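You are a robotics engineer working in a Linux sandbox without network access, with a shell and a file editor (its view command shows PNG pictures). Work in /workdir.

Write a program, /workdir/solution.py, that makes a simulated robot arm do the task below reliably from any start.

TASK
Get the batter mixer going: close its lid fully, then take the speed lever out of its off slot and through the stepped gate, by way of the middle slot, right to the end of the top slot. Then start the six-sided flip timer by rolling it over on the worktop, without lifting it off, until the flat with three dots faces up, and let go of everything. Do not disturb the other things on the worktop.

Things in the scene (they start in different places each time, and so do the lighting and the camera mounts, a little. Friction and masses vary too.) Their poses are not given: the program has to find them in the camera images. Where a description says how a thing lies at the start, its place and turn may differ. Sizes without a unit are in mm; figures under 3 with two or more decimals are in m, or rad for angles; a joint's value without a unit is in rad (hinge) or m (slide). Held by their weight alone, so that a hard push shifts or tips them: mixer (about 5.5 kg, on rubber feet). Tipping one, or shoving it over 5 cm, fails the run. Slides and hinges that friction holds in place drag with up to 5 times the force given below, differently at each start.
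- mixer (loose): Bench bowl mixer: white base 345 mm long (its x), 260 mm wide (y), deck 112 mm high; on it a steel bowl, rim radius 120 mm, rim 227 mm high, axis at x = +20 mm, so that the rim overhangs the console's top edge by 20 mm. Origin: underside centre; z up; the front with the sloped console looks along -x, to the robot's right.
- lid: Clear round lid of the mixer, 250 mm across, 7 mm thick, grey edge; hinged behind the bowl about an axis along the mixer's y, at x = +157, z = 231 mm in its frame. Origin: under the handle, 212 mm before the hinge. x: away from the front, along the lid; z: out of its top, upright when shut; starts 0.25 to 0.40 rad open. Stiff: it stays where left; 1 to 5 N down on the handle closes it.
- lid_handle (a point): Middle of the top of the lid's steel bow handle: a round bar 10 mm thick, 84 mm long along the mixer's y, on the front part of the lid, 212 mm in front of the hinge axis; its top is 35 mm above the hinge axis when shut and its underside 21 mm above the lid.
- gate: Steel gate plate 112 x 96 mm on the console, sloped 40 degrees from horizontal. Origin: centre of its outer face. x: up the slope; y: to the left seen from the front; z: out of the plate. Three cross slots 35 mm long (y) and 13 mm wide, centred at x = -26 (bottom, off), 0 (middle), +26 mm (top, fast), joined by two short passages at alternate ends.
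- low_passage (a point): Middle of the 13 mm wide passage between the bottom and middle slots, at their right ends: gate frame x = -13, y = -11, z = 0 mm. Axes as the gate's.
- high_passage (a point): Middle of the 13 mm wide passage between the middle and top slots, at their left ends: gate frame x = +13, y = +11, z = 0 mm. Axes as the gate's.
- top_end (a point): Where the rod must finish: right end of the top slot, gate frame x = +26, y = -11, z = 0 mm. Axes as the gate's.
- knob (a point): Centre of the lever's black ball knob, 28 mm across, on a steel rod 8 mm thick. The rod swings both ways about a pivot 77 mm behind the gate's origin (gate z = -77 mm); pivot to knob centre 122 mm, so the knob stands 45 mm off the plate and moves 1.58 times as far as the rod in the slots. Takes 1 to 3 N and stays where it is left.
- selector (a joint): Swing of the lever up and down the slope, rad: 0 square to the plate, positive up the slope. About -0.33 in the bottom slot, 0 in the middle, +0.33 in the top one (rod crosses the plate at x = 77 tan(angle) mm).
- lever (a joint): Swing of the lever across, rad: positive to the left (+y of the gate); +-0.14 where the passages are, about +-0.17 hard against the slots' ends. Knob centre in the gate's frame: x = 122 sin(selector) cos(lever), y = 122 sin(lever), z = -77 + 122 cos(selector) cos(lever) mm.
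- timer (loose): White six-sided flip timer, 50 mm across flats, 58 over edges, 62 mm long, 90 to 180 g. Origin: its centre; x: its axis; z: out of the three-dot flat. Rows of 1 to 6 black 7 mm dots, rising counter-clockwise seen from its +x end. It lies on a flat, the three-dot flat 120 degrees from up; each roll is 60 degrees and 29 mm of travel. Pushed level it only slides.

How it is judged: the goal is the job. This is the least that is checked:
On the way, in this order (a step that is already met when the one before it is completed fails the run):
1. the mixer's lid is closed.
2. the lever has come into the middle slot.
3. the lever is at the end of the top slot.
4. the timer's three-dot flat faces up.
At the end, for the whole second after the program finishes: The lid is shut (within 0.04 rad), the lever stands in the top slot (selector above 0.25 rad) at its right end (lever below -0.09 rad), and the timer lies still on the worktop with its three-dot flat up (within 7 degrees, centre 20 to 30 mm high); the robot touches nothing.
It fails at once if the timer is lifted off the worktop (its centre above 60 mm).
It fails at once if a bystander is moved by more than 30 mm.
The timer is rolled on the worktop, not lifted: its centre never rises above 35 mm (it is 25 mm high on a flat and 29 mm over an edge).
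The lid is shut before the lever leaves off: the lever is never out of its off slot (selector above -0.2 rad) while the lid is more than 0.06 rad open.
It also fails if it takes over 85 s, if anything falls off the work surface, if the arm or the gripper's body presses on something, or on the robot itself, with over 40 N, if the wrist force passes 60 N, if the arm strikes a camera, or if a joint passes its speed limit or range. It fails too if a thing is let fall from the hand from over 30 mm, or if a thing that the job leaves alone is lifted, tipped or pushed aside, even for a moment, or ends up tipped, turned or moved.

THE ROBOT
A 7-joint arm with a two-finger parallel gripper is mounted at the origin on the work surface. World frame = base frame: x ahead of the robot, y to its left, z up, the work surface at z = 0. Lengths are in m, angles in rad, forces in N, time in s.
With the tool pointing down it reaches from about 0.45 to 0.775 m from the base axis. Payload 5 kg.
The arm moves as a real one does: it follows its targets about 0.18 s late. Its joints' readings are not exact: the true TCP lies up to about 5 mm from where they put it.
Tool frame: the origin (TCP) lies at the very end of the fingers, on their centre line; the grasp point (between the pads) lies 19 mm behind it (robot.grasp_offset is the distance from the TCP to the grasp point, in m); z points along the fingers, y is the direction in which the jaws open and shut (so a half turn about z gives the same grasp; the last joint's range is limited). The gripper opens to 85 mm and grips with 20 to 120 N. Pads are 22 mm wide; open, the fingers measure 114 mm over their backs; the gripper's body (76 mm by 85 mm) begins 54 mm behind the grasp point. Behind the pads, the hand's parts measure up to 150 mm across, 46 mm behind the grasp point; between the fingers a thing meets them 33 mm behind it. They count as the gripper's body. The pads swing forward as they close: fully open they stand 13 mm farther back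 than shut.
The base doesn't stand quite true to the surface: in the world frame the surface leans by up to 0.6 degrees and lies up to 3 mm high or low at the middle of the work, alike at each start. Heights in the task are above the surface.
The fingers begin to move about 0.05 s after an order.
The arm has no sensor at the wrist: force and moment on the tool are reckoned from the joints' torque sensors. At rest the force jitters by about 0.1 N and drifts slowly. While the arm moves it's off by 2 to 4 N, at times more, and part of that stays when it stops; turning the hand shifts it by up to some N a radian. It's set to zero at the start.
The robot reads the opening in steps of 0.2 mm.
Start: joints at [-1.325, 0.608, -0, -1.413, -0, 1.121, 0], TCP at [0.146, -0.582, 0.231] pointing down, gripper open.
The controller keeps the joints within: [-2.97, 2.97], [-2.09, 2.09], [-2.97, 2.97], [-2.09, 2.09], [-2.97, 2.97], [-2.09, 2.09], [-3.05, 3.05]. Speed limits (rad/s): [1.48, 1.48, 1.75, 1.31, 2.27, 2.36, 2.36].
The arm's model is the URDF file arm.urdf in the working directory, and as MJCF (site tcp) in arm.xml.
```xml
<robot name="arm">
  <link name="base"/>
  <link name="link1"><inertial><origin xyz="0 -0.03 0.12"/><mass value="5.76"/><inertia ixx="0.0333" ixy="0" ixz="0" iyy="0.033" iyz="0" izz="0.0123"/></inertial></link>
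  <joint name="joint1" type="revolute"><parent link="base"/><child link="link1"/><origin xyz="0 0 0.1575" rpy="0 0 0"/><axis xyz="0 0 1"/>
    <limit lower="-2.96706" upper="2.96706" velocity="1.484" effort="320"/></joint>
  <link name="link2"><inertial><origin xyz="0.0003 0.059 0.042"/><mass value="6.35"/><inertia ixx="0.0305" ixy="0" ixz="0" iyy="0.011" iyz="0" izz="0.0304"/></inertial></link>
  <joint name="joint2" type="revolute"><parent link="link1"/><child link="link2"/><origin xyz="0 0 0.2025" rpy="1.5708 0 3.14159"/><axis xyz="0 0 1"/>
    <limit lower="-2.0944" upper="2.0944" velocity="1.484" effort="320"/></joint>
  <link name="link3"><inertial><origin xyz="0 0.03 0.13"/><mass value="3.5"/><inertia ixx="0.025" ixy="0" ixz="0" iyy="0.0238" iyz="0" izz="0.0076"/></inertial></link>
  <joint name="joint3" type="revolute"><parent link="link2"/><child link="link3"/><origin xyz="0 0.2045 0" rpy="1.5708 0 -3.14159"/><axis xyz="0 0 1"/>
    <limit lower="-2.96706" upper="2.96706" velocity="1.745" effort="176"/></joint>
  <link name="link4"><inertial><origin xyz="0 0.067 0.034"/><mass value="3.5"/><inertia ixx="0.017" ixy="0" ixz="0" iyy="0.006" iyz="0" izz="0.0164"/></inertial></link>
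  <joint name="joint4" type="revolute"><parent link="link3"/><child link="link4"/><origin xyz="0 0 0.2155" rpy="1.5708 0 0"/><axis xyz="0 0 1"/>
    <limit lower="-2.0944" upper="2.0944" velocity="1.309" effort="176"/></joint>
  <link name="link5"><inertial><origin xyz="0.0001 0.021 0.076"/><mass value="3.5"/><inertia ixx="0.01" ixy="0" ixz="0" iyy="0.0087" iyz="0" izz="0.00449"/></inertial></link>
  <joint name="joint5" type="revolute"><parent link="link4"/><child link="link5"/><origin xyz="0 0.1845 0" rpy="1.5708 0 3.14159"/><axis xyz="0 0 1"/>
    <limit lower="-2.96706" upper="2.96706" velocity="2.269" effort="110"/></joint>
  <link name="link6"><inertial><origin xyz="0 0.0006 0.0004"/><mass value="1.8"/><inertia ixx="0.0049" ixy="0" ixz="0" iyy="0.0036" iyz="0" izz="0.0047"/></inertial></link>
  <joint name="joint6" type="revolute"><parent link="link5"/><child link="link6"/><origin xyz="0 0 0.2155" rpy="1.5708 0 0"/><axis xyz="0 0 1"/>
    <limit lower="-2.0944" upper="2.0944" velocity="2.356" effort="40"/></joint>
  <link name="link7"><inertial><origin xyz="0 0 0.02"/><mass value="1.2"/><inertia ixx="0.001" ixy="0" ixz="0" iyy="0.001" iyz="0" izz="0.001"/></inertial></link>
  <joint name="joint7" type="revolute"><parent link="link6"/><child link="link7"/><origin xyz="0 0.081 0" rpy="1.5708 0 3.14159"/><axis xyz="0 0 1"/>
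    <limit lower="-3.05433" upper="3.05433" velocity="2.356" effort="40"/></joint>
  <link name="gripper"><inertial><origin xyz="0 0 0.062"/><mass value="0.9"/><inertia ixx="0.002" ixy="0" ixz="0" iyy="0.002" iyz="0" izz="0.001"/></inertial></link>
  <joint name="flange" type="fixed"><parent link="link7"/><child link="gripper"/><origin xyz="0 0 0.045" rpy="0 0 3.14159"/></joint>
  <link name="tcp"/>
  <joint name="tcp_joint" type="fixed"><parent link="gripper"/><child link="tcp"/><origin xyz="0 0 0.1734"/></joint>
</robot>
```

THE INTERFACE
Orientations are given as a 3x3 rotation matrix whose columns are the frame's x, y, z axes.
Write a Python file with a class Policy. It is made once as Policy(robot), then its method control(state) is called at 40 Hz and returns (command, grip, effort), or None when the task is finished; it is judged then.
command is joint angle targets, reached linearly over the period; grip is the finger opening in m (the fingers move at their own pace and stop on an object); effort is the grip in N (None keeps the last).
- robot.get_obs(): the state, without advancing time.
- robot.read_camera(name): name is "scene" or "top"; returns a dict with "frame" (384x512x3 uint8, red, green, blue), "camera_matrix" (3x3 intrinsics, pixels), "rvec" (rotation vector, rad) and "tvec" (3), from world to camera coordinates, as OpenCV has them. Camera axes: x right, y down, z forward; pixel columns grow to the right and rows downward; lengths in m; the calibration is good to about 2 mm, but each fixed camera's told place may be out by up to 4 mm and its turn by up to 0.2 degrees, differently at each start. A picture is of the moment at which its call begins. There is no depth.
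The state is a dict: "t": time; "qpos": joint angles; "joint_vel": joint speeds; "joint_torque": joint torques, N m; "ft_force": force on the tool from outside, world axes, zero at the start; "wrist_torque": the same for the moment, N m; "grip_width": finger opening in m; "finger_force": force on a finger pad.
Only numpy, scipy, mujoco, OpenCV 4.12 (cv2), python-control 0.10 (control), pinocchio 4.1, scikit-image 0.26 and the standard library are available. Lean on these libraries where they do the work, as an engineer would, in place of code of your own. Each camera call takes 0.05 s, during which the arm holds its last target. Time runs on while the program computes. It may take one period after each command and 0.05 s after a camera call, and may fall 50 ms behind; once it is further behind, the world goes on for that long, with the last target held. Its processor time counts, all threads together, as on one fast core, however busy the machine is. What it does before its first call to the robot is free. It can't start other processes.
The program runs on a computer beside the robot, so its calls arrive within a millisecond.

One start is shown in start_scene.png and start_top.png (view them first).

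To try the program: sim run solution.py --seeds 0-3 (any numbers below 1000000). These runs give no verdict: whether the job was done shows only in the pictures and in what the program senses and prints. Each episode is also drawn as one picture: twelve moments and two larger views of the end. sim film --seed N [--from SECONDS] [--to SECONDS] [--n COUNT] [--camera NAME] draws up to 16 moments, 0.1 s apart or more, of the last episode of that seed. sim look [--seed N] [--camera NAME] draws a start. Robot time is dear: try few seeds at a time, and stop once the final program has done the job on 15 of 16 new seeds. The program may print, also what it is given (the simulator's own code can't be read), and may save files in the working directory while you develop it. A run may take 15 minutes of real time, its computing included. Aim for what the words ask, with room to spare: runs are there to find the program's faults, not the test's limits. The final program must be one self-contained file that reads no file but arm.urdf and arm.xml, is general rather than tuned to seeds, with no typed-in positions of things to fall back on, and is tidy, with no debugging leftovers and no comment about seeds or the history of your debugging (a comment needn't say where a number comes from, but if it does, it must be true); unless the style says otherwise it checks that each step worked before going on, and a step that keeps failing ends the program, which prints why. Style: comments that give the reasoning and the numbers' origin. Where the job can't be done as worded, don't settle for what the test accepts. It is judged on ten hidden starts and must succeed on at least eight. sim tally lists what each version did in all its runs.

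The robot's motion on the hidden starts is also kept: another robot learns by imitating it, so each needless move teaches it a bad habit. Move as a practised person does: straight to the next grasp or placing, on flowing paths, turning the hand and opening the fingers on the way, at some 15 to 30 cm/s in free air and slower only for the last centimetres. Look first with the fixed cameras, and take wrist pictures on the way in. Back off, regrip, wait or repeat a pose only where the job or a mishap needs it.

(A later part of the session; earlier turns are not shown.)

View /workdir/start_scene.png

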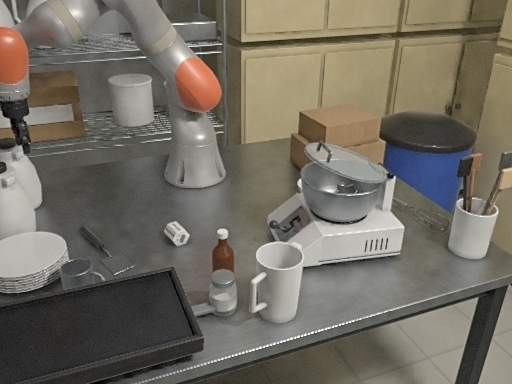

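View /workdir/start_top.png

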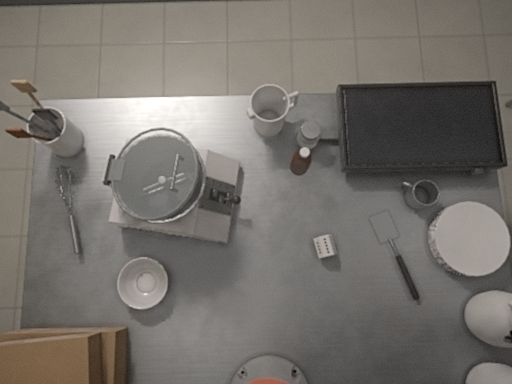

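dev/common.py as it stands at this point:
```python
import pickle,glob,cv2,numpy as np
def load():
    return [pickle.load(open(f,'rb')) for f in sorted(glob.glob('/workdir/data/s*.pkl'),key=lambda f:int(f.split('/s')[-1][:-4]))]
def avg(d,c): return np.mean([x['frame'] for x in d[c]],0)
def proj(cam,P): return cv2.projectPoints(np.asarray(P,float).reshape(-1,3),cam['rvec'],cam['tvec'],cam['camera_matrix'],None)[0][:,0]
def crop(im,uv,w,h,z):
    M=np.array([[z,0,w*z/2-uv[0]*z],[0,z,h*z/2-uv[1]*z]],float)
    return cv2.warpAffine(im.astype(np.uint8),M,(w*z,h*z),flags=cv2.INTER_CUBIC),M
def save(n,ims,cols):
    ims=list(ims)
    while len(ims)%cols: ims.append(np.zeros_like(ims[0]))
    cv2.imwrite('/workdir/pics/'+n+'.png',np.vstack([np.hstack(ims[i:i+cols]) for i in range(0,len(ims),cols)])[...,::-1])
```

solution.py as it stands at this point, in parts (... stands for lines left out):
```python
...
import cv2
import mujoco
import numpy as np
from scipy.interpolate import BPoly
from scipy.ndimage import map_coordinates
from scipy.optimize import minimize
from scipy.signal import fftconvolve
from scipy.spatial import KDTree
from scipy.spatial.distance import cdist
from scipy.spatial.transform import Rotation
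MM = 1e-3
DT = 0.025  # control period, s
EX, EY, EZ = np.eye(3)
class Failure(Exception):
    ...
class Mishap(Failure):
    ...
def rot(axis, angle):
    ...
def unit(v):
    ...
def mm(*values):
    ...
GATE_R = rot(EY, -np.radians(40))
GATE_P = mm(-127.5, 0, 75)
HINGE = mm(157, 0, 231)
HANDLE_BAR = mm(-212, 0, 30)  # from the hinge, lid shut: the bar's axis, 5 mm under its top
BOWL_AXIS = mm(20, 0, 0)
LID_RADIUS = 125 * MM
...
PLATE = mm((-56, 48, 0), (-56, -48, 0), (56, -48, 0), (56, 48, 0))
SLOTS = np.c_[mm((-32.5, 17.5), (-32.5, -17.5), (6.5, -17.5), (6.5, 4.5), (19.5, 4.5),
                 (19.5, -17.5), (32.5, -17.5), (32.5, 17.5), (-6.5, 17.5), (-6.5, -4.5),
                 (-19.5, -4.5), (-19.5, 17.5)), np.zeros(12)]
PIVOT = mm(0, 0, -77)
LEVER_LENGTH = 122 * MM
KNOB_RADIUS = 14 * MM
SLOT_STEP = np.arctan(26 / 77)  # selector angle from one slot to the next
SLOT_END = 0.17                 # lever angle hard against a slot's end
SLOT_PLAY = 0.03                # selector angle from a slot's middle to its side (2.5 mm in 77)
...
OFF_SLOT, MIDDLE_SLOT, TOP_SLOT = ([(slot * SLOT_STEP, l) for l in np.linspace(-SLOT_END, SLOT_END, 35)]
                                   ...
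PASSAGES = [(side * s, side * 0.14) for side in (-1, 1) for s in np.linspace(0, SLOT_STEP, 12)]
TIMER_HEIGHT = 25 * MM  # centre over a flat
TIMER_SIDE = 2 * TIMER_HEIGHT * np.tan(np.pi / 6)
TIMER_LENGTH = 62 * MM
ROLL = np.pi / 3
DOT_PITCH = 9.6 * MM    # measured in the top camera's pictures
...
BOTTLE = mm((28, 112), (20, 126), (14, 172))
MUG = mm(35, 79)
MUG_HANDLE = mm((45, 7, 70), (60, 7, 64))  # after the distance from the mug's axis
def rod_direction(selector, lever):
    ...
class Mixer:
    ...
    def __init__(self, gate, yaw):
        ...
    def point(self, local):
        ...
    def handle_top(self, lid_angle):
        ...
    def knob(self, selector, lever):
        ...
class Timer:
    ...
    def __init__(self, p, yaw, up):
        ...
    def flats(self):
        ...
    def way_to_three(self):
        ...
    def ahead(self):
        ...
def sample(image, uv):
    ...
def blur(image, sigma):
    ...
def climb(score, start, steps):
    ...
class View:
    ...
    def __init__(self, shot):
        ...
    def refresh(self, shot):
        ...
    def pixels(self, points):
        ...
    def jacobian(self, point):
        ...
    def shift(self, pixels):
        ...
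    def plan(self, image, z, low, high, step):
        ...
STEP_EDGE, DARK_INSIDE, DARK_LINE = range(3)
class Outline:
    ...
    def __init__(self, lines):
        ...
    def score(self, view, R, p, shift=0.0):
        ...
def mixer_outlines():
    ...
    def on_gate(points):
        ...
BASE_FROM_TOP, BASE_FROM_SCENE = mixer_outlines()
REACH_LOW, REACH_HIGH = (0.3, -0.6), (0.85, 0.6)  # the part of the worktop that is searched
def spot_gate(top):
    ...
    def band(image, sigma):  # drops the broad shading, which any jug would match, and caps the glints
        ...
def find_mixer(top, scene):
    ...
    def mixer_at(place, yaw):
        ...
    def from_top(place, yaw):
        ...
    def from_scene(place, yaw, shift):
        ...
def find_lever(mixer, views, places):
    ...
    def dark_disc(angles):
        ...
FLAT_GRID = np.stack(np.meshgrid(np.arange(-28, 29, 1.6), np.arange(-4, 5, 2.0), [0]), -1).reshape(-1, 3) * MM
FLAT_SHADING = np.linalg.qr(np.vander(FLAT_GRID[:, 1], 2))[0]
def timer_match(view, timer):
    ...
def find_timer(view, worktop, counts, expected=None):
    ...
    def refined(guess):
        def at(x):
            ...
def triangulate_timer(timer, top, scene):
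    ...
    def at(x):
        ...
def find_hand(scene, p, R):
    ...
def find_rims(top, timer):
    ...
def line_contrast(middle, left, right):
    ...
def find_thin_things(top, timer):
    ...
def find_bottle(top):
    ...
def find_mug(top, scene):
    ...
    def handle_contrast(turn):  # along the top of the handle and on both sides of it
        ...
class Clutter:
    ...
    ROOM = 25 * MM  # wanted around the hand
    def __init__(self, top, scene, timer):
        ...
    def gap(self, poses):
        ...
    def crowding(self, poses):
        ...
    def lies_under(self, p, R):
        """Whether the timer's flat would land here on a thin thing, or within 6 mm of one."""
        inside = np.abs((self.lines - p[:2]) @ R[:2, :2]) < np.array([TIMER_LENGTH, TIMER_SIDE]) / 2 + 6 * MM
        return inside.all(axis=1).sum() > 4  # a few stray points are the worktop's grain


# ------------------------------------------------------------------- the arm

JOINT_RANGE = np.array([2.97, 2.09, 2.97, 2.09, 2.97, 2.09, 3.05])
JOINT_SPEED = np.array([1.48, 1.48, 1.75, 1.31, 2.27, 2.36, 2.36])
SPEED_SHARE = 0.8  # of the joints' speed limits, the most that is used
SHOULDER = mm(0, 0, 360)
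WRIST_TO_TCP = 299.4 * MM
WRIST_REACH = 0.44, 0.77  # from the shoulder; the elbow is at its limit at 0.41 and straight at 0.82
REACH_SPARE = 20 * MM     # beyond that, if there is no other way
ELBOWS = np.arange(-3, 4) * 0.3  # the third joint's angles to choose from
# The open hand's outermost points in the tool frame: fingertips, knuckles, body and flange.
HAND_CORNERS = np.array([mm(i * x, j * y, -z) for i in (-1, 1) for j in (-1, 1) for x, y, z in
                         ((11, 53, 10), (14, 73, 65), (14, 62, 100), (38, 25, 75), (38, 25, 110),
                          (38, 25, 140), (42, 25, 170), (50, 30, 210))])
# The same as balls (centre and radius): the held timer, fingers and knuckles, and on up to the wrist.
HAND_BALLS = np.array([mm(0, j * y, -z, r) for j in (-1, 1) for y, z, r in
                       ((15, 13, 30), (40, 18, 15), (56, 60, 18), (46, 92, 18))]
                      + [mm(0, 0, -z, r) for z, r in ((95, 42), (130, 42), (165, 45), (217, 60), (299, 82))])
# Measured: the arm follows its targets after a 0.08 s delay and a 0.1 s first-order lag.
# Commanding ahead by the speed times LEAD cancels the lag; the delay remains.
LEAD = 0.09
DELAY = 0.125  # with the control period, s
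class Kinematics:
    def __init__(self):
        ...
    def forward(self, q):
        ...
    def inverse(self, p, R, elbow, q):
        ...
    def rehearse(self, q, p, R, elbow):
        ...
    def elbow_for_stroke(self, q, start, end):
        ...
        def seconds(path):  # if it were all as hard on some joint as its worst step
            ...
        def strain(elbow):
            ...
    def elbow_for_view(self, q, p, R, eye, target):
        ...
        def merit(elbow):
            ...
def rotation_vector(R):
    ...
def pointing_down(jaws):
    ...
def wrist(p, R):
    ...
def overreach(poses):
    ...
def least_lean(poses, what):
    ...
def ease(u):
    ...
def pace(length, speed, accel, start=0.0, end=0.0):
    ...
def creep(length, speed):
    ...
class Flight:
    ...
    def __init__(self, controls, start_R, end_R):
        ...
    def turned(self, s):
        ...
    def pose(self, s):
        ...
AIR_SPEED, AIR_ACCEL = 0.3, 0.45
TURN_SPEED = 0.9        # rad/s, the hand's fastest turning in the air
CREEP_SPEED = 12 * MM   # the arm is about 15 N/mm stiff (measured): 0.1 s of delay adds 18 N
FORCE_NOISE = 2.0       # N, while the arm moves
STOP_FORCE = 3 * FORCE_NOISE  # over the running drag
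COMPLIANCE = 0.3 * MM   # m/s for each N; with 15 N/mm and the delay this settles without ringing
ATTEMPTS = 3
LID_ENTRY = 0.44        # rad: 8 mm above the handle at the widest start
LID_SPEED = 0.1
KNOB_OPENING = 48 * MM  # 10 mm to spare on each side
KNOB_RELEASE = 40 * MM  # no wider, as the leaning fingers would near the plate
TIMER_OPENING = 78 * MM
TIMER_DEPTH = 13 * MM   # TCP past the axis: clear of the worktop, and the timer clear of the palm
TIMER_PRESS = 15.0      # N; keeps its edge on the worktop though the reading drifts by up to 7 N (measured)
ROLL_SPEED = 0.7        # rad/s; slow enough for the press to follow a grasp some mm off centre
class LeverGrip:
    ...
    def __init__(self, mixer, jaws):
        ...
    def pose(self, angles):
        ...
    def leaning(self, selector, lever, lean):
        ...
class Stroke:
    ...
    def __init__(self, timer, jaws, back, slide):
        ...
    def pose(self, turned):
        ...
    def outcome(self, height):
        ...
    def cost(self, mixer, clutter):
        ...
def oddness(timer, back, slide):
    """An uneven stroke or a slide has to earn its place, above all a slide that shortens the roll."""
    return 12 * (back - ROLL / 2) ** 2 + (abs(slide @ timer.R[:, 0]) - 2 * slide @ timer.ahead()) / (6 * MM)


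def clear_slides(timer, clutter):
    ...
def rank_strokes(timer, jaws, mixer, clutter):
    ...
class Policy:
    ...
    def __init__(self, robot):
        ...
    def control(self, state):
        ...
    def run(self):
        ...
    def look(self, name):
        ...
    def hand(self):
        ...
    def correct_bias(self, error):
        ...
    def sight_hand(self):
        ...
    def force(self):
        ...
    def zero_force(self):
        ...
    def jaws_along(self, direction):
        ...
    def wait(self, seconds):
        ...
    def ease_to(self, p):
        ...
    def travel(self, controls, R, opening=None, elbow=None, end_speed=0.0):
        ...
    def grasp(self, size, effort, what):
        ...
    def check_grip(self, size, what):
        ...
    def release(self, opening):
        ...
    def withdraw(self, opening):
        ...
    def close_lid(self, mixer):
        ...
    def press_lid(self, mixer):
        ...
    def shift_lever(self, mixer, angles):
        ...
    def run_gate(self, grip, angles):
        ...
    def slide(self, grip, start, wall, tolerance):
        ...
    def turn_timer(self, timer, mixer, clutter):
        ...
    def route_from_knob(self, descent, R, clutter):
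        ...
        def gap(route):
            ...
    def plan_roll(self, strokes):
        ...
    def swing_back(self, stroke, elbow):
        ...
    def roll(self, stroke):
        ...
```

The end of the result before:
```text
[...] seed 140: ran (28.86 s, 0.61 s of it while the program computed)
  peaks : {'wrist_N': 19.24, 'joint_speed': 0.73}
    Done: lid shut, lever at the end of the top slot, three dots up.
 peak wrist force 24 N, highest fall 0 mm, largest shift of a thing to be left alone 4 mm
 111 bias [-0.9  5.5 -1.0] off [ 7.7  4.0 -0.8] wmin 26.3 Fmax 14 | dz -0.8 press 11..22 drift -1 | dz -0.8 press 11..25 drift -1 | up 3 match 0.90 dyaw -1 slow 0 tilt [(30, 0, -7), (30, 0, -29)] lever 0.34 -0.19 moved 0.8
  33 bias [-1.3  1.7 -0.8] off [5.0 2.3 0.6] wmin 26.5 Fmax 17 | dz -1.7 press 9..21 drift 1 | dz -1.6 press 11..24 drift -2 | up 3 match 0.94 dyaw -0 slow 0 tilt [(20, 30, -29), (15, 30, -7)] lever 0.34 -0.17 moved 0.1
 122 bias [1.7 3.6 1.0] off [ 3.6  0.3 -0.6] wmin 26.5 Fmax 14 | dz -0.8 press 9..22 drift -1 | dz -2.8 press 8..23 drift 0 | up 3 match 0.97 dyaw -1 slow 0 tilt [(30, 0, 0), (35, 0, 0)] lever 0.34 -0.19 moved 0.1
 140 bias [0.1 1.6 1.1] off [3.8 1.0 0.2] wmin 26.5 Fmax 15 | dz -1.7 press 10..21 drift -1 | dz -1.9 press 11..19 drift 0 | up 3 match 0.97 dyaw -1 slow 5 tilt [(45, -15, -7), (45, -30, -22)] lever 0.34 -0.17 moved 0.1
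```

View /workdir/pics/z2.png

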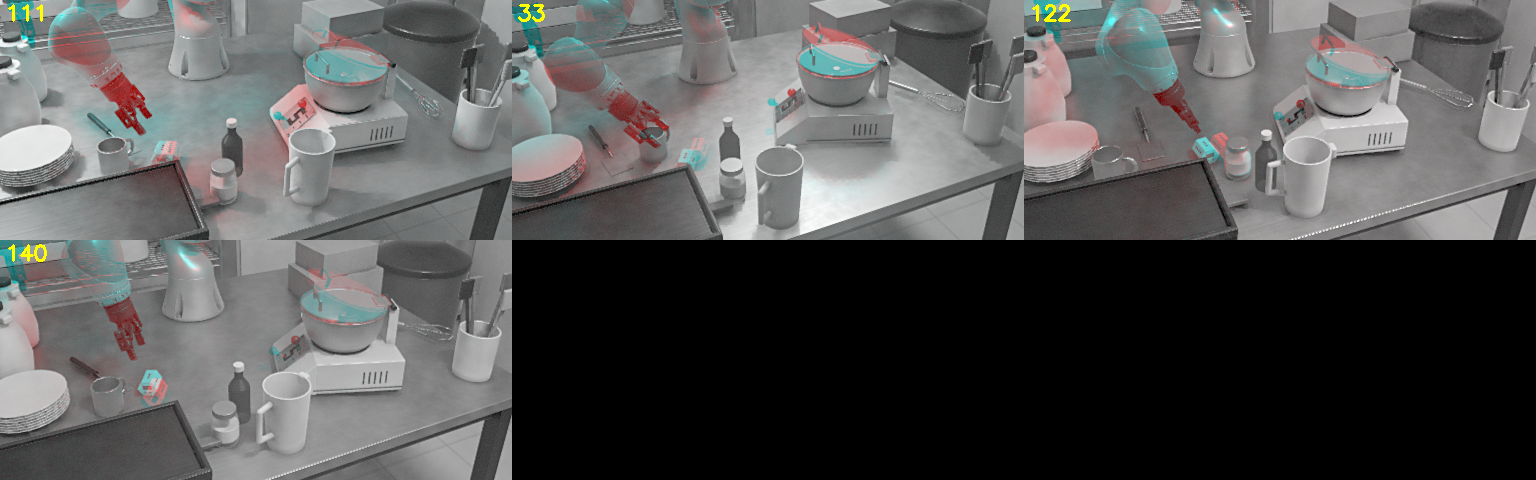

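```bash
cd /workdir && cat > dev/cal.py <<'E'
import sys,os; sys.path.insert(0,'/workdir'); os.chdir('/workdir')
from common import *
import solution as S
from solution import *
L=pickle.load(open('dev/lay.pkl','rb'))
def table(c,poses):
    o=[]
    for P in (c.posts[:3],c.posts[3:]):
        C=np.array([p+HAND_BALLS[:,:3]@R.T for p,R in poses]); be=np.linalg.norm(C[...,None,:2]-P[:,:2],axis=-1)-P[:,2]; ab=C[...,2:]-P[:,3]
        o.append(((np.hypot(be.clip(0),ab.clip(0))).min(2).min(0)-HAND_BALLS[:,3])*1e3)
    return np.round(o).astype(int)
np.set_printoptions(linewidth=200);print((HAND_BALLS[:,1:].T*1e3).round().astype(int))
for name,i,plan in(('33 old clean',33,(35,45)),('111 old hit',75,(45,45))):
    m,t,lv,c,b=L[i];P=[]
    for bk in plan:
        s=Stroke(t,t.R[:,0],np.radians(bk),np.zeros(3)); P+=[s.pose(a) for a in np.linspace(0,ROLL,13)]; t=s.outcome(0)
    print(name);print(table(c,P))
ims=[]
for s,i in((33,33),(122,86),(140,104)):
    d=pickle.load(open(f'data/run{s}.pkl','rb')); c=L[i][3]; print(s); print(table(c,[(l['pm'],l['Rm']) for l in d['log'] if 'turn_timer' in l['ph']]))
    for k in('scene','top'):
        a,b=[cv2.cvtColor(x['frame'],cv2.COLOR_RGB2GRAY) for x in(d['info']['first_'+k],d[k])]
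        ims.append(crop(np.dstack([a,b,b]),View(d[k]).pixels(L[i][1].p+[.03,0,.03]),150,100,5)[0])
save('z2',ims,2)
E
cd dev; python cal.py
```

View /workdir/pics/z2.png

```text
[[ -15  -40  -56  -46   15   40   56   46    0    0    0    0    0]
 [ -13  -18  -60  -92  -13  -18  -60  -92  -95 -130 -165 -217 -299]
 [  30   15   18   18   30   15   18   18   42   42   45   60   82]]
33 old clean
[[ 68  96  89  71  54  60  32  14   9  -2  -6 -18  11]
 [ 13  32  14  22  16  41  39  32  -8  15  40  71 124]]
111 old hit
[[128 150 130 106 120 129  96  73  57  34  14 -17 -17]
 [ 28  44  38  39  33  46  36  30  10  28  52  84 140]]
33
[[45 43 42 32 53 78 76 63 16 14 10  6 47]
 [43 78 84 67 23 25 10  6  9  7 17 37 83]]
122
[[121 111  92 102 151 190 204 194 124 125 128 126 139]
 [146 167 166 158 143 158 153 147 123 119 119 121 142]]
140
[[ 99  91  94 118 128 168 192 185 133 115  91  59  16]
 [ 22  33  31  31  36  60  59  55  15  37  57  86 139]]
```

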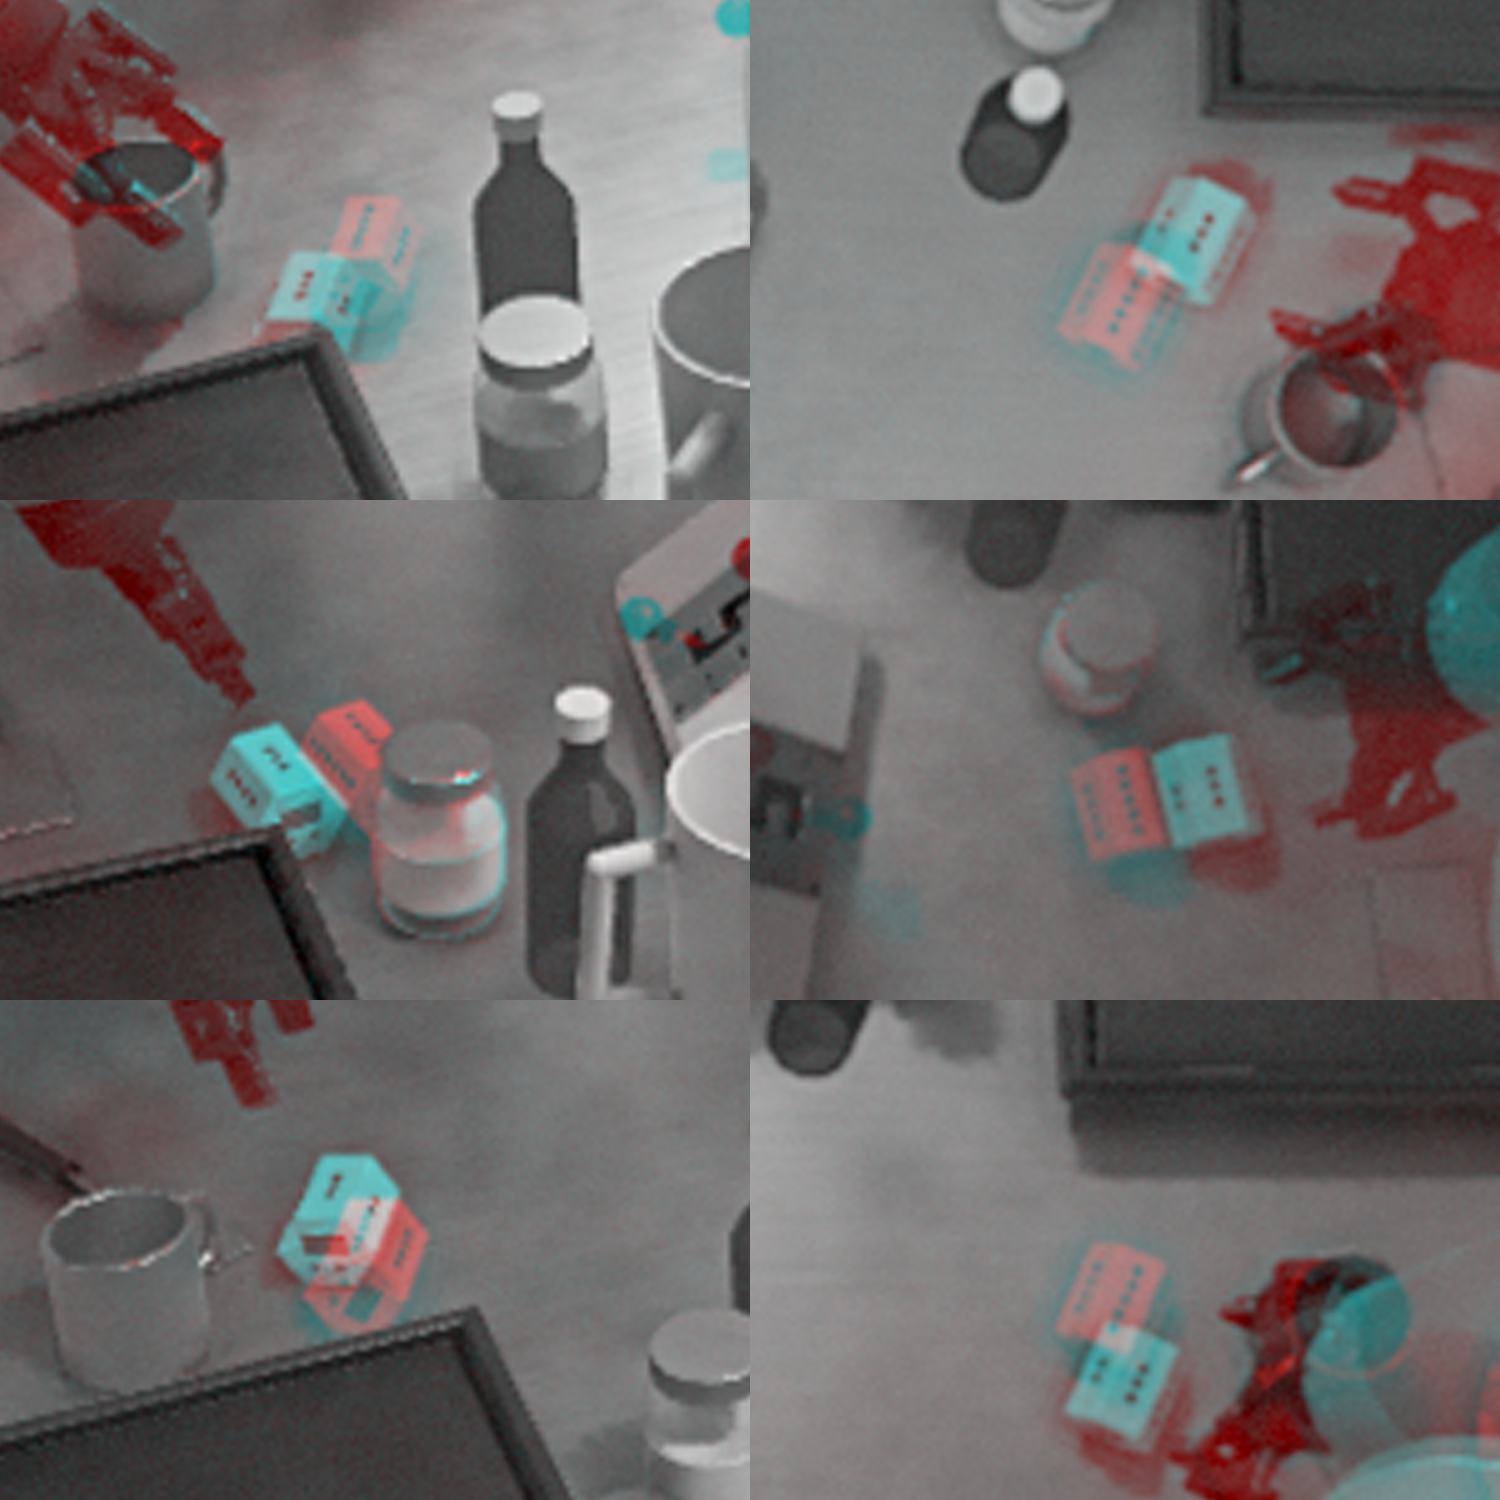

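```bash
cd /workdir && python - <<'E'
s=open('solution.py').read()
def rep(a,b):
    global s
    assert s.count(a)==1,(a,s.count(a))
    s=s.replace(a,b)
rep("(56, 60, 18), (46, 92, 18))]","(54, 60, 23), (46, 90, 25))]")
rep("((95, 42), (130, 42), (165, 45), (217, 60), (299, 82))","((100, 38), (130, 38), (165, 40), (205, 45), (299, 82))")
open('solution.py','w').write(s)
E
cd dev; python cal.py | head -12; OMP_NUM_THREADS=1 python lay.py "(33,75,104,9,50,22)"; OMP_NUM_THREADS=1 python mock.py real | cut -c1-150 | tail -46
```

View /workdir/pics/z1.png

```text
[[ -15  -40  -54  -46   15   40   54   46    0    0    0    0    0]
 [ -13  -18  -60  -90  -13  -18  -60  -90 -100 -130 -165 -205 -299]
 [  30   15   23   25   30   15   23   25   38   38   40   45   82]]
33 old clean
[[ 68  96  83  65  54  60  27   8  11   2  -1  -4  11]
 [ 13  32  10  15  16  41  33  24  -1  19  45  75 124]]
111 old hit
[[128 150 124 100 120 129  91  68  58  38  19   3 -17]
 [ 28  44  32  31  33  46  30  23  16  32  57  88 140]]
33
[[45 43 37 26 53 78 70 57 19 18 15 14 47]
 [43 78 78 61 23 25  5 -1 12 11 22 43 83]]
[[-1.2 -1.2]
 [ 0.6 -0.2]
 [ 2.2  1.5]]
slides 0.25892857142857145
[(9, [(25, 0, 0), (30, 0, -7)]), (19, [(25, 0, 0), (30, 0, -7)]), (22, [(45, -15, 0), (45, 0, -14)]), (28, [(5, 0, 0), (25, 0, -14)]), (33, [(25, 0, -22), (25, 15, -29)]), (51, [(30, 0, 0), (30, 0, -22)]), (60, [(40, 0, 0), (45, 0, -22)]), (75, [(30, 0, -7), (30, 0, -29)]), (83, [(30, 0, 0), (35, 0, -14)]), (90, [(25, 0, 0), (20, -15, -29)]), (101, [(45, 0, 0), (45, 0, -22)]), (102, [(40, 0, 0), (40, -15, -22)]), (104, [(45, -15, 0), (45, 0, -29)]), (110, [(40, 0, 0), (45, 0, -7)])]
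[0.01274902 0.04643086 0.218886   0.35377569]
spd [0.54 0.62 0.7  0.79 0.8 ]
    1050 0.799 (['turn_timer', 'swing_back'], 4) [0.58 0.16] [ 0.56 -0.2  49.13 90.61]
    1065 0.798 (['turn_timer', 'swing_back'], 4) [0.64 0.13] [ 0.48 -0.11 19.12 87.21]
    1043 0.798 (['turn_timer', 'swing_back'], 4) [0.58 0.08] [ 0.54 -0.22 26.23 88.79]
lim [0.03 0.08 0.12 0.32 0.44]
    1037 0.035 (['turn_timer', 'travel'], 3) [0.62 0.19] [ 0.47 -0.18 41.79 89.27]
    1034 0.048 (['turn_timer', 'travel'], 3) [0.55 0.22] [ 0.52 -0.24 33.41 85.18]
    1065 0.067 (['turn_timer', 'travel'], 3) [0.64 0.13] [ 0.48 -0.11 19.12 87.21]
clr [0.02 0.02 0.02 0.02 0.02]
    1018 0.015 ['slide', '237/13.0'] [0.48 0.12] [  0.56  -0.22 336.59  61.31]
    1011 0.016 ['slide', '216/13.1'] [0.49 0.2 ] [  0.51  -0.16 337.33  73.14]
    1002 0.016 ['slide', '173/12.8'] [0.49 0.07] [  0.47  -0.2  357.85  66.67]
slow [ 0.   0.   0.   6.8 33. ]
    1065 33 (['turn_timer', 'swing_back'], 4) [0.64 0.13] [ 0.48 -0.11 19.12 87.21]
    1110 19 (['run_gate', 'slide'], 4) [0.6  0.14] [ 0.57 -0.28 30.31 71.6 ]
    1073 15 (['turn_timer', 'swing_back'], 3) [0.61 0.21] [ 0.57 -0.22 30.89 79.56]
t [24.47 24.9  25.42 26.05 26.9 ]
    1037 26.9 (['turn_timer', 'swing_back'], 3) [0.62 0.19] [ 0.47 -0.18 41.79 89.27]
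    1105 26.55 (['run_gate', 'slide'], 4) [0.58 0.18] [ 0.52 -0.22 12.37 64.54]
    1005 26.3 (['run_gate', 'slide'], 4) [0.53 0.22] [ 0.48 -0.24  5.84 74.53]
pl [0.01 0.01 0.02 0.02 0.02]
    1018 0.007 ['travel', '126/14.6'] [0.48 0.12] [  0.56  -0.22 336.59  61.31]
    1011 0.01 ['travel', '125/14.7'] [0.49 0.2 ] [  0.51  -0.16 337.33  73.14]
    1002 0.01 ['travel', '104/14.3'] [0.49 0.07] [  0.47  -0.2  357.85  66.67]
bot [-0.01  0.02  0.06  0.11  0.16]
    1090 -0.007 ['grasp', 'wait', '-7/17.7'] [0.51 0.21] [ 0.58 -0.2  24.02 90.92]
    1033 -0.003 ['turn_timer', 'roll', '2/17.6'] [0.5  0.13] [  0.55  -0.19 333.36  68.27]
    1045 0.002 ['turn_timer', 'travel', '2/17.0'] [0.63 0.11] [ 0.59 -0.17 19.22 83.44]
    1108 0.011 ['grasp', 'wait', '20/21.5'] [0.57 0.1 ] [  0.55  -0.19 332.41  68.84]
    1073 0.011 ['turn_timer', 'travel', '11/17.9'] [0.61 0.21] [ 0.57 -0.22 30.89 79.56]
    1103 0.012 ['turn_timer', 'roll', '18/17.9'] [0.52 0.2 ] [  0.51  -0.14 323.17  67.38]
    1055 0.013 ['turn_timer', 'roll', '17/17.9'] [0.54 0.2 ] [  0.6   -0.2  341.41  72.58]
    1053 0.013 ['turn_timer', 'travel', '13/16.9'] [0.59 0.17] [  0.59  -0.13 351.92  92.19]
    1074 0.014 ['turn_timer', 'roll', '17/17.7'] [0.62 0.19] [ 0.59 -0.21 -2.54 85.25]
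    1104 0.018 ['turn_timer', 'roll', '29/18.3'] [0.58 0.14] [  0.54  -0.27 334.59  71.27]
mug [0.01 0.03 0.06 0.12 0.19]
    1033 0.008 ['turn_timer', 'roll', '69/19.6'] [0.5  0.13] [  0.55  -0.19 333.36  68.27]
    1104 0.013 ['turn_timer', 'roll', '241/20.3'] [0.58 0.14] [  0.54  -0.27 334.59  71.27]
    1009 0.019 ['turn_timer', 'roll', '185/24.1'] [0.66 0.13] [  0.58  -0.26 349.15  90.36]
    1028 0.019 ['turn_timer', 'roll', '64/19.9'] [0.54 0.2 ] [  0.61  -0.13 359.22  76.1 ]
    1101 0.021 ['turn_timer', 'roll', '160/24.4'] [0.64 0.12] [ 0.53 -0.25 28.37 85.44]
    1053 0.023 ['turn_timer', 'roll', '80/19.6'] [0.59 0.17] [  0.59  -0.13 351.92  92.19]
    1050 0.023 ['withdraw', 'travel', '34/25.0'] [0.58 0.16] [ 0.56 -0.2  49.13 90.61]
    1073 0.023 ['withdraw', 'release', '100/25.1'] [0.61 0.21] [ 0.57 -0.22 30.89 79.56]
    1020 0.023 ['turn_timer', 'roll', '142/23.8'] [0.53 0.14] [  0.55  -0.22 359.66  76.22]
    1097 0.024 ['turn_timer', 'roll', '137/24.4'] [0.62 0.14] [ 0.52 -0.22 11.   77.8 ]
```

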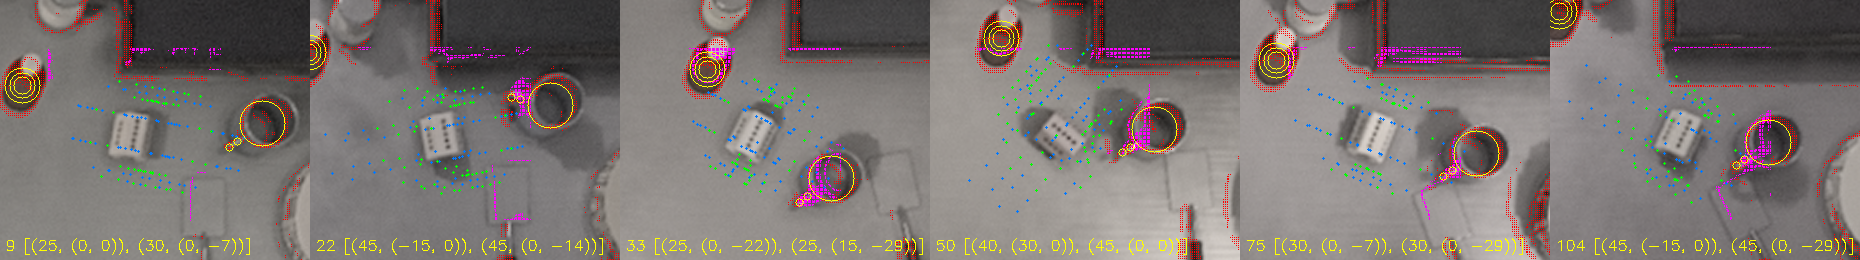

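```bash
cd /workdir/dev && cat > tune.py <<'E'
import sys,os; sys.path.insert(0,'/workdir'); os.chdir('/workdir')
from common import *
import solution as S
from solution import *
L=pickle.load(open('dev/lay.pkl','rb'))
base=Clutter.crowding
def f(a):
    room,w,k=a
    def crowding(s,poses):
        return base(s,poses)-30*(1-s.gap(poses)/s.ROOM)**2+w*max(1-s.gap(poses)/room,0)**2
    Clutter.crowding=crowding
    S.oddness=lambda t,b,sl:12*(b-ROLL/2)**2+(abs(sl@t.R[:,0])-k*sl@t.ahead())/(6*MM)
    G=[];SK=[];SL=0
    for i,(m,t,lv,c,b) in enumerate(L):
        s1=rank_strokes(t,t.R[:,0],m,c)[0];s2=rank_strokes(s1.outcome(0),t.R[:,0],m,c)[0]
        G.append((round(c.gap([s.pose(a) for s in(s1,s2) for a in np.linspace(0,ROLL,13)])*1e3),i)); sk=[-round(s.slide@s.ahead*1e3) for s in(s1,s2)]; SL+=bool(s1.slide.any() or s2.slide.any())
        if any(sk):SK.append((i,*sk))
    return f'{a} slides {SL} gaps {sorted(G)[:11]}\n     skids {SK}'
import multiprocessing as mp
print('\n'.join(mp.get_context('fork').Pool(4).map(f,[(.025,30,2),(.025,30,4),(.02,30,3),(.02,30,4),(.02,30,6),(.015,30,4),(.02,40,5),(.025,30,6)])))
E
OMP_NUM_THREADS=1 python tune.py
```

```text
(0.025, 30, 2) slides 29 gaps [(-10, 90), (1, 45), (8, 33), (11, 73), (13, 53), (16, 104), (18, 28), (19, 81), (20, 9), (22, 50), (22, 59)]
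     skids [(9, 0, 7), (19, 0, 7), (22, 0, 14), (28, 0, 14), (33, 22, 29), (51, 0, 22), (60, 0, 22), (75, 7, 29), (83, 0, 14), (90, 0, 29), (101, 0, 22), (102, 0, 22), (104, 0, 29), (110, 0, 7)]
(0.025, 30, 4) slides 28 gaps [(-10, 90), (1, 45), (8, 33), (11, 73), (13, 53), (14, 22), (15, 75), (16, 104), (17, 101), (18, 28), (18, 110)]
     skids [(19, 0, 7), (28, 0, 7), (33, 22, 22), (51, 0, 14), (60, 0, 22), (75, 0, 14), (83, 0, 14), (101, 0, 14), (102, 0, 22), (104, 0, 22)]
(0.02, 30, 3) slides 27 gaps [(-9, 90), (3, 45), (8, 33), (11, 73), (13, 53), (15, 9), (15, 28), (16, 104), (17, 22), (17, 74), (17, 101)]
     skids [(19, 0, 7), (22, 0, 7), (28, 0, 7), (33, 22, 22), (51, 0, 22), (60, 0, 22), (75, 0, 22), (83, 0, 14), (101, 0, 14), (102, 0, 22), (104, 0, 29)]
(0.02, 30, 4) slides 27 gaps [(-9, 90), (3, 45), (8, 33), (11, 73), (13, 53), (14, 22), (15, 9), (15, 28), (15, 75), (16, 104), (17, 74)]
     skids [(19, 0, 7), (28, 0, 7), (33, 22, 22), (51, 0, 14), (60, 0, 22), (75, 0, 14), (83, 0, 14), (101, 0, 14), (102, 0, 22), (104, 0, 22)]
(0.02, 30, 6) slides 27 gaps [(-9, 90), (3, 45), (5, 33), (7, 75), (11, 73), (11, 101), (12, 104), (13, 53), (14, 22), (15, 9), (15, 28)]
     skids [(28, 0, 7), (33, 7, 29), (51, 0, 14), (60, 0, 22), (83, 0, 7), (101, 0, 7), (102, 0, 22), (104, 0, 14)]
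(0.015, 30, 4) slides 27 gaps [(-9, 90), (3, 45), (8, 33), (10, 104), (11, 28), (11, 73), (11, 75), (11, 101), (13, 53), (14, 9), (14, 22)]
     skids [(19, 0, 7), (28, 0, 7), (33, 22, 22), (51, 0, 14), (60, 0, 22), (75, 0, 7), (83, 0, 14), (101, 0, 7), (102, 0, 22), (104, 0, 14)]
(0.02, 40, 5) slides 27 gaps [(-9, 90), (3, 45), (8, 33), (11, 73), (13, 53), (14, 22), (15, 9), (15, 28), (15, 75), (16, 104), (17, 74)]
     skids [(28, 0, 7), (33, 14, 29), (51, 0, 14), (60, 0, 22), (75, 0, 14), (83, 0, 7), (101, 0, 14), (102, 0, 22), (104, 0, 22)]
(0.025, 30, 6) slides 28 gaps [(-10, 90), (0, 33), (1, 45), (7, 75), (11, 73), (11, 101), (12, 104), (13, 53), (14, 22), (18, 28), (18, 110)]
     skids [(28, 0, 7), (33, 0, 22), (51, 0, 14), (60, 0, 22), (83, 0, 7), (101, 0, 7), (102, 0, 22), (104, 0, 14)]
```

```bash
cd /workdir && sed -i 's/- 2 \* slide @ timer.ahead())/- 4 * slide @ timer.ahead())/' solution.py && python - <<'E'
import ast,re
s=open('solution.py').read();t=ast.parse(s)
names=[n.name for n in ast.walk(t) if isinstance(n,(ast.FunctionDef,ast.ClassDef))]+[x.id for n in t.body if isinstance(n,ast.Assign) for tg in n.targets for x in ast.walk(tg) if isinstance(x,ast.Name)]+[a.name for n in t.body if isinstance(n,ast.ImportFrom) for a in n.names]
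print('unused:',[n for n in set(names) if len(re.findall(r'\b'+n+r'\b',s))<2],'long',[i+1 for i,l in enumerate(s.split('\n')) if len(l)>120],len(s.split('\n')))
E
sed -n '1,20p;74,86p' solution.py; sed -n '/^def find_rims/,/^class Kinematics/p' solution.py;  sed -n '/^class Stroke/,/^class Policy/p' solution.py; sed -n '/3. the timer$/,/def plan_roll/p' solution.py
```

```text
unused: ['Policy'] long [] 1114
"""Shut the mixer's lid, take its lever through the gate, and roll the flip timer to three dots.

The mixer and the timer are found by fitting their known shapes to the fixed cameras' pictures.
Cameras and joints are each some mm off, so every contact is finished by feel:
  1. the shut fingertips follow the handle's arc until the lid lands;
  2. the knob is held and run from wall to wall of the gate;
  3. the timer is held by its ends and tipped over one edge at a time, pressed on the worktop.
     Where other things crowd it, that edge also slides on the worktop, away from them.
"""
import cv2
import mujoco
import numpy as np
from scipy.interpolate import BPoly
from scipy.ndimage import map_coordinates
from scipy.optimize import minimize
from scipy.signal import fftconvolve
from scipy.spatial import KDTree
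from scipy.spatial.distance import cdist
from scipy.spatial.transform import Rotation


TIMER_HEIGHT = 25 * MM  # centre over a flat
TIMER_SIDE = 2 * TIMER_HEIGHT * np.tan(np.pi / 6)
TIMER_LENGTH = 62 * MM
ROLL = np.pi / 3
DOT_PITCH = 9.6 * MM    # measured in the top camera's pictures

# The bystanders that come nearest the timer, as upright posts: radius and height (measured in the pictures).
BOTTLE = mm((28, 112), (20, 126), (14, 172))
MUG = mm(35, 79)
MUG_HANDLE = mm((45, 7, 70), (60, 7, 64))  # after the distance from the mug's axis


def find_rims(top, timer):
    """Points on strong edges around the timer: whatever the hand had better keep away from."""
    step, low, z = 3 * MM, timer.p[:2] - 0.3, timer.p[2]
    plan = blur(top.plan(top.log, z, low, low + 0.6, step), 0.8)
    rows, cols = np.nonzero(np.hypot(*np.gradient(plan)) > 0.09)  # above the steel's grain and soft shadows
    points = low + np.c_[cols, rows] * step
    points = points[np.linalg.norm(points - timer.p[:2], axis=1) > 70 * MM]  # less the timer and its shadow
    # One picture gives no heights: take them for rims as high as the hand's knuckles will be.
    return KDTree(top.eye[:2] + (points - top.eye[:2]) * (top.eye[2] - 75 * MM) / (top.eye[2] - z))


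def line_contrast(middle, left, right):
    """A line, dark or glinting, differs the same way from both its sides, which a shadow's edge doesn't."""
    return np.abs(middle - np.clip(middle, np.minimum(left, right), np.maximum(left, right)))


def find_thin_things(top, timer):
    """Points on fine lines around the timer: all that shows of a steel blade lying on the steel."""
    step, low = 2 * MM, timer.p[:2] - 0.13
    plan = top.plan(top.log, timer.p[2] - TIMER_HEIGHT, low, low + 0.26, step)
    y, x = np.mgrid[-7:8, -7:8] * step
    on_line = np.zeros(plan.shape, bool)
    for angle in np.radians(np.arange(0, 180, 10)):
        along, across = x * np.cos(angle) + y * np.sin(angle), y * np.cos(angle) - x * np.sin(angle)
        # Averaging along 24 mm of the line lifts it out of the noise.
        strips = [np.exp(-(along / (12 * MM)) ** 4 - ((across - aside) / (1.5 * MM)) ** 2) for aside in mm(0, -5, 5)]
        contrast = line_contrast(*[cv2.filter2D(plan, -1, strip / strip.sum()) for strip in strips])
        on_line |= contrast > 0.045  # above nearly all of the worktop's grain
    rows, cols = np.nonzero(on_line)
    points = low + np.c_[cols, rows] * step
    return points[np.linalg.norm(points - timer.p[:2], axis=1) > 60 * MM]  # less the timer itself


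def find_bottle(top):
    """The posts (x, y, radius, height) of the sauce bottle, the one brown thing within reach."""
    step = 3 * MM
    plan = top.plan(top.redness, 50 * MM, REACH_LOW, REACH_HIGH, step)  # half way up its body
    plan -= blur(plan, 20)  # the tint of the light
    _, peak, _, spot = cv2.minMaxLoc(blur(plan, 6))
    if peak < 0.025:  # 0.035 in the worst glare, usually 0.09 (measured)
        return []
    body = np.argwhere(blur(plan, 2) > 0.7 * peak)[:, ::-1]
    body = body[np.linalg.norm(body - spot, axis=1) * step < 50 * MM]
    return [np.r_[REACH_LOW + body.mean(0) * step, part] for part in BOTTLE]


def find_mug(top, scene):
    """The posts of the mug: where both cameras see edges that run round a ring of its rim's size."""
    step, (radius, height) = 3 * MM, MUG
    y, x = np.mgrid[-15:16, -15:16] * step
    ring = np.exp(-((np.hypot(x, y) - radius) / step) ** 2)
    directions = 0
    for view in (top, scene):
        gy, gx = np.gradient(view.plan(view.log, height, REACH_LOW, REACH_HIGH, step))
        # Squaring doubles the angle, so an edge counts the same whichever side is darker.
        directions += (gx + 1j * gy) ** 2 / (gx ** 2 + gy ** 2 + 0.05 ** 2) / 2
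    roundness = fftconvolve(directions, ring * np.exp(-2j * np.arctan2(y, x)) / ring.sum(), "same").real
    _, peak, _, spot = cv2.minMaxLoc(roundness.copy())
    if peak < 0.4:  # 0.46 at the faintest (measured)
        return []
    centre = REACH_LOW + np.array(spot) * step
    strips = np.array([[mm(out, aside, 66) for out in range(44, 60, 3)] for aside in (0, -8, 8)])

    def handle_contrast(turn):  # along the top of the handle and on both sides of it
        return line_contrast(*sample(top.soft, top.pixels(np.r_[centre, 0] + strips @ turn.T))).mean()

    outward = max((rot(EZ, angle) for angle in np.radians(np.arange(0, 360, 6))), key=handle_contrast)[:2, 0]
    return [np.r_[centre, MUG]] + [np.r_[centre + out * outward, part] for out, *part in MUG_HANDLE]


class Clutter:
    """The other things near the timer, as far as the cameras show them."""

    ROOM = 25 * MM  # wanted around the hand

    def __init__(self, top, scene, timer):
        self.rims, self.lines = find_rims(top, timer), find_thin_things(top, timer)
        self.posts = np.reshape(find_bottle(top) + find_mug(top, scene), (-1, 4))

    def gap(self, poses):
        """The least gap, up to ROOM, between the posts and the hand or wrist in these poses."""
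        centres = np.vstack([p + HAND_BALLS[:, :3] @ R.T for p, R in poses])
        beside = cdist(centres[:, :2], self.posts[:, :2]) - self.posts[:, 2]
        above = centres[:, 2:] - self.posts[:, 3]
        gaps = np.hypot(beside.clip(0), above.clip(0)) - np.tile(HAND_BALLS[:, 3:], (len(poses), 1))
        return gaps.min(initial=self.ROOM)

    def crowding(self, poses):
        """Grows as the hand, in these poses, has less than ROOM around it."""
        corners = np.vstack([p + HAND_CORNERS @ R.T for p, R in poses])
        gaps = np.minimum(self.rims.query(corners[:, :2], distance_upper_bound=self.ROOM)[0], self.ROOM)
        low = np.interp(corners[:, 2], [0.08, 0.13], [1, 0])  # the jar, the tallest of the rest, is 0.1 m high
        # A rim may be only a shadow, but a post is surely there: it counts as 30 corners.
        return low @ (1 - gaps / self.ROOM) ** 2 + 30 * (1 - self.gap(poses) / self.ROOM) ** 2

    def lies_under(self, p, R):
        """Whether the timer's flat would land here on a thin thing, or within 6 mm of one."""
        inside = np.abs((self.lines - p[:2]) @ R[:2, :2]) < np.array([TIMER_LENGTH, TIMER_SIDE]) / 2 + 6 * MM
        return inside.all(axis=1).sum() > 4  # a few stray points are the worktop's grain


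# ------------------------------------------------------------------- the arm

JOINT_RANGE = np.array([2.97, 2.09, 2.97, 2.09, 2.97, 2.09, 3.05])
JOINT_SPEED = np.array([1.48, 1.48, 1.75, 1.31, 2.27, 2.36, 2.36])
SPEED_SHARE = 0.8  # of the joints' speed limits, the most that is used
SHOULDER = mm(0, 0, 360)
WRIST_TO_TCP = 299.4 * MM
WRIST_REACH = 0.44, 0.77  # from the shoulder; the elbow is at its limit at 0.41 and straight at 0.82
REACH_SPARE = 20 * MM     # beyond that, if there is no other way
ELBOWS = np.arange(-3, 4) * 0.3  # the third joint's angles to choose from
# The open hand's outermost points in the tool frame: fingertips, knuckles, body and flange.
HAND_CORNERS = np.array([mm(i * x, j * y, -z) for i in (-1, 1) for j in (-1, 1) for x, y, z in
                         ((11, 53, 10), (14, 73, 65), (14, 62, 100), (38, 25, 75), (38, 25, 110),
                          (38, 25, 140), (42, 25, 170), (50, 30, 210))])
# The same as balls (centre and radius): the held timer, fingers and knuckles, and on up to the wrist.
HAND_BALLS = np.array([mm(0, j * y, -z, r) for j in (-1, 1) for y, z, r in
                       ((15, 13, 30), (40, 18, 15), (54, 60, 23), (46, 90, 25))]
                      + [mm(0, 0, -z, r) for z, r in ((100, 38), (130, 38), (165, 40), (205, 45), (299, 82))])
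# Measured: the arm follows its targets after a 0.08 s delay and a 0.1 s first-order lag.
# Commanding ahead by the speed times LEAD cancels the lag; the delay remains.
LEAD = 0.09
DELAY = 0.125  # with the control period, s


class Kinematics:
class Stroke:
    """One roll of the timer, held by its two ends, over its leading bottom edge.

    The hand starts tilted `back` from upright, against the way of the roll. To get clear of
    something it can let that edge slide on the worktop meanwhile, by the vector `slide`.
    """

    def __init__(self, timer, jaws, back, slide):
        self.timer, self.way, self.back, self.slide = timer, timer.way_to_three(), back, slide
        self.axis, self.ahead = timer.R[:, 0], timer.ahead()
        self.edge = timer.p + TIMER_SIDE / 2 * self.ahead - TIMER_HEIGHT * EZ
        self.R = rot(self.axis, -self.way * back) @ pointing_down(jaws)
        self.p = timer.p + TIMER_DEPTH * self.R[:, 2]

    def pose(self, turned):
        turn = rot(self.axis, self.way * turned)
        return self.edge + turn @ (self.p - self.edge) + self.slide * turned / ROLL, turn @ self.R

    def outcome(self, height):
        """The timer afterwards, given the height by which the hand had to leave its planned path.

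        That height shows that the timer lies off its supposed place; the smallest offset
        that accounts for it is 30 degrees from level.
        """
        p = self.timer.p + TIMER_SIDE * self.ahead + self.slide + height * (0.5 * EZ + 0.87 * self.ahead)
        return Timer(p, self.timer.yaw, (self.timer.up - self.way - 1) % 6 + 1)

    def cost(self, mixer, clutter):
        """By how much the arm is cramped by its reach or the mixer, and how crowded the hand is."""
        poses = [self.pose(turned) for turned in np.linspace(0, ROLL, 7)]
        bowl = min(np.linalg.norm((wrist(*pose) - mixer.point(BOWL_AXIS))[:2]) for pose in poses)
        cramped = max(overreach(poses), LID_RADIUS + 0.11 - bowl)  # the wrist is up to 0.09 in radius
        return cramped, clutter.crowding(poses) + oddness(self.timer, self.back, self.slide)


def oddness(timer, back, slide):
    """An uneven stroke or a slide has to earn its place, above all a slide that shortens the roll."""
    return 12 * (back - ROLL / 2) ** 2 + (abs(slide @ timer.R[:, 0]) - 4 * slide @ timer.ahead()) / (6 * MM)


def clear_slides(timer, clutter):
    """The slides, along the axis or against the roll, that land the timer on bare worktop."""
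    slides = [aside * timer.R[:, 0] - short * timer.ahead()
              for aside in mm(0, -15, 15, -30, 30) for short in np.linspace(0, TIMER_SIDE, 5)]
    landing = timer.p + TIMER_SIDE * timer.ahead()
    slides = [slide for slide in slides if not clutter.lies_under(landing + slide, timer.R)]
    return slides or [timer.p - landing]  # where it lies now is bare


def rank_strokes(timer, jaws, mixer, clutter):
    """The best stroke for each tilt, best first: a pure roll, from 30 degrees back, if there is room."""
    ranked, slides = [], sorted(clear_slides(timer, clutter), key=lambda slide: oddness(timer, 0, slide))
    for back in np.radians(np.arange(0, 46, 5)):
        best = (np.inf, np.inf), None
        for slide in slides:
            if oddness(timer, back, slide) > best[0][1]:  # odder than the crowding is worth
                break
            stroke = Stroke(timer, jaws, back, slide)
            best = min(best, (stroke.cost(mixer, clutter), stroke), key=lambda r: r[0])
        ranked.append(best)
    strokes = [stroke for cost, stroke in sorted(ranked, key=lambda r: r[0]) if cost[0] <= REACH_SPARE]
    if not strokes:
        raise Failure("there is no room to roll the timer")
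    return strokes


class Policy:
    # ---- 3. the timer

    def turn_timer(self, timer, mixer, clutter):
        for attempt in range(1, ATTEMPTS + 1):
            jaws, rolling_on = self.jaws_along(timer.R[:, 0]), False
            try:
                while timer.up != 3:
                    stroke, elbow = self.plan_roll(rank_strokes(timer, jaws, mixer, clutter))
                    if rolling_on:
                        yield from self.swing_back(stroke, elbow)
                    else:
                        descent = [stroke.p + 0.1 * EZ, stroke.p]
                        route = self.route_from_knob(descent, stroke.R, clutter) if attempt == 1 else descent
                        yield from self.travel(route, stroke.R, TIMER_OPENING, elbow)
                        rolling_on = True
                    yield from self.grasp(TIMER_LENGTH, 50.0, "timer")
                    timer = yield from self.roll(stroke)
                    yield from self.release(TIMER_OPENING)
            except Mishap as mishap:
                print(f"Timer, try {attempt}: {mishap}.")
            yield from self.withdraw(TIMER_OPENING)
            timer = find_timer(self.look("top"), timer.p[2] - TIMER_HEIGHT, range(1, 7), expected=timer)
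            if timer.up == 3:
                return
            print(f"Timer, try {attempt}: {timer.up} dots are up.")
        raise Failure("the timer would not roll to three dots")

    def route_from_knob(self, descent, R, clutter):
        """Back off the knob and arc some 0.2 m high, bowing towards the robot if the bottle is in the way."""
        def gap(route):
            flight = Flight([self.p, *route], self.R, R)
            return round(clutter.gap([flight.pose(s) for s in np.linspace(0, flight.length, 25)]) / MM)

        crest, inward = descent[0] + 0.17 * EZ, -unit(descent[0] * [1, 1, 0])
        routes = [[self.p - 0.13 * self.R[:, 2], crest + bow * inward, *descent] for bow in (0, 0.05, 0.1, 0.15)]
        return max(routes, key=gap)

    def plan_roll(self, strokes):
```

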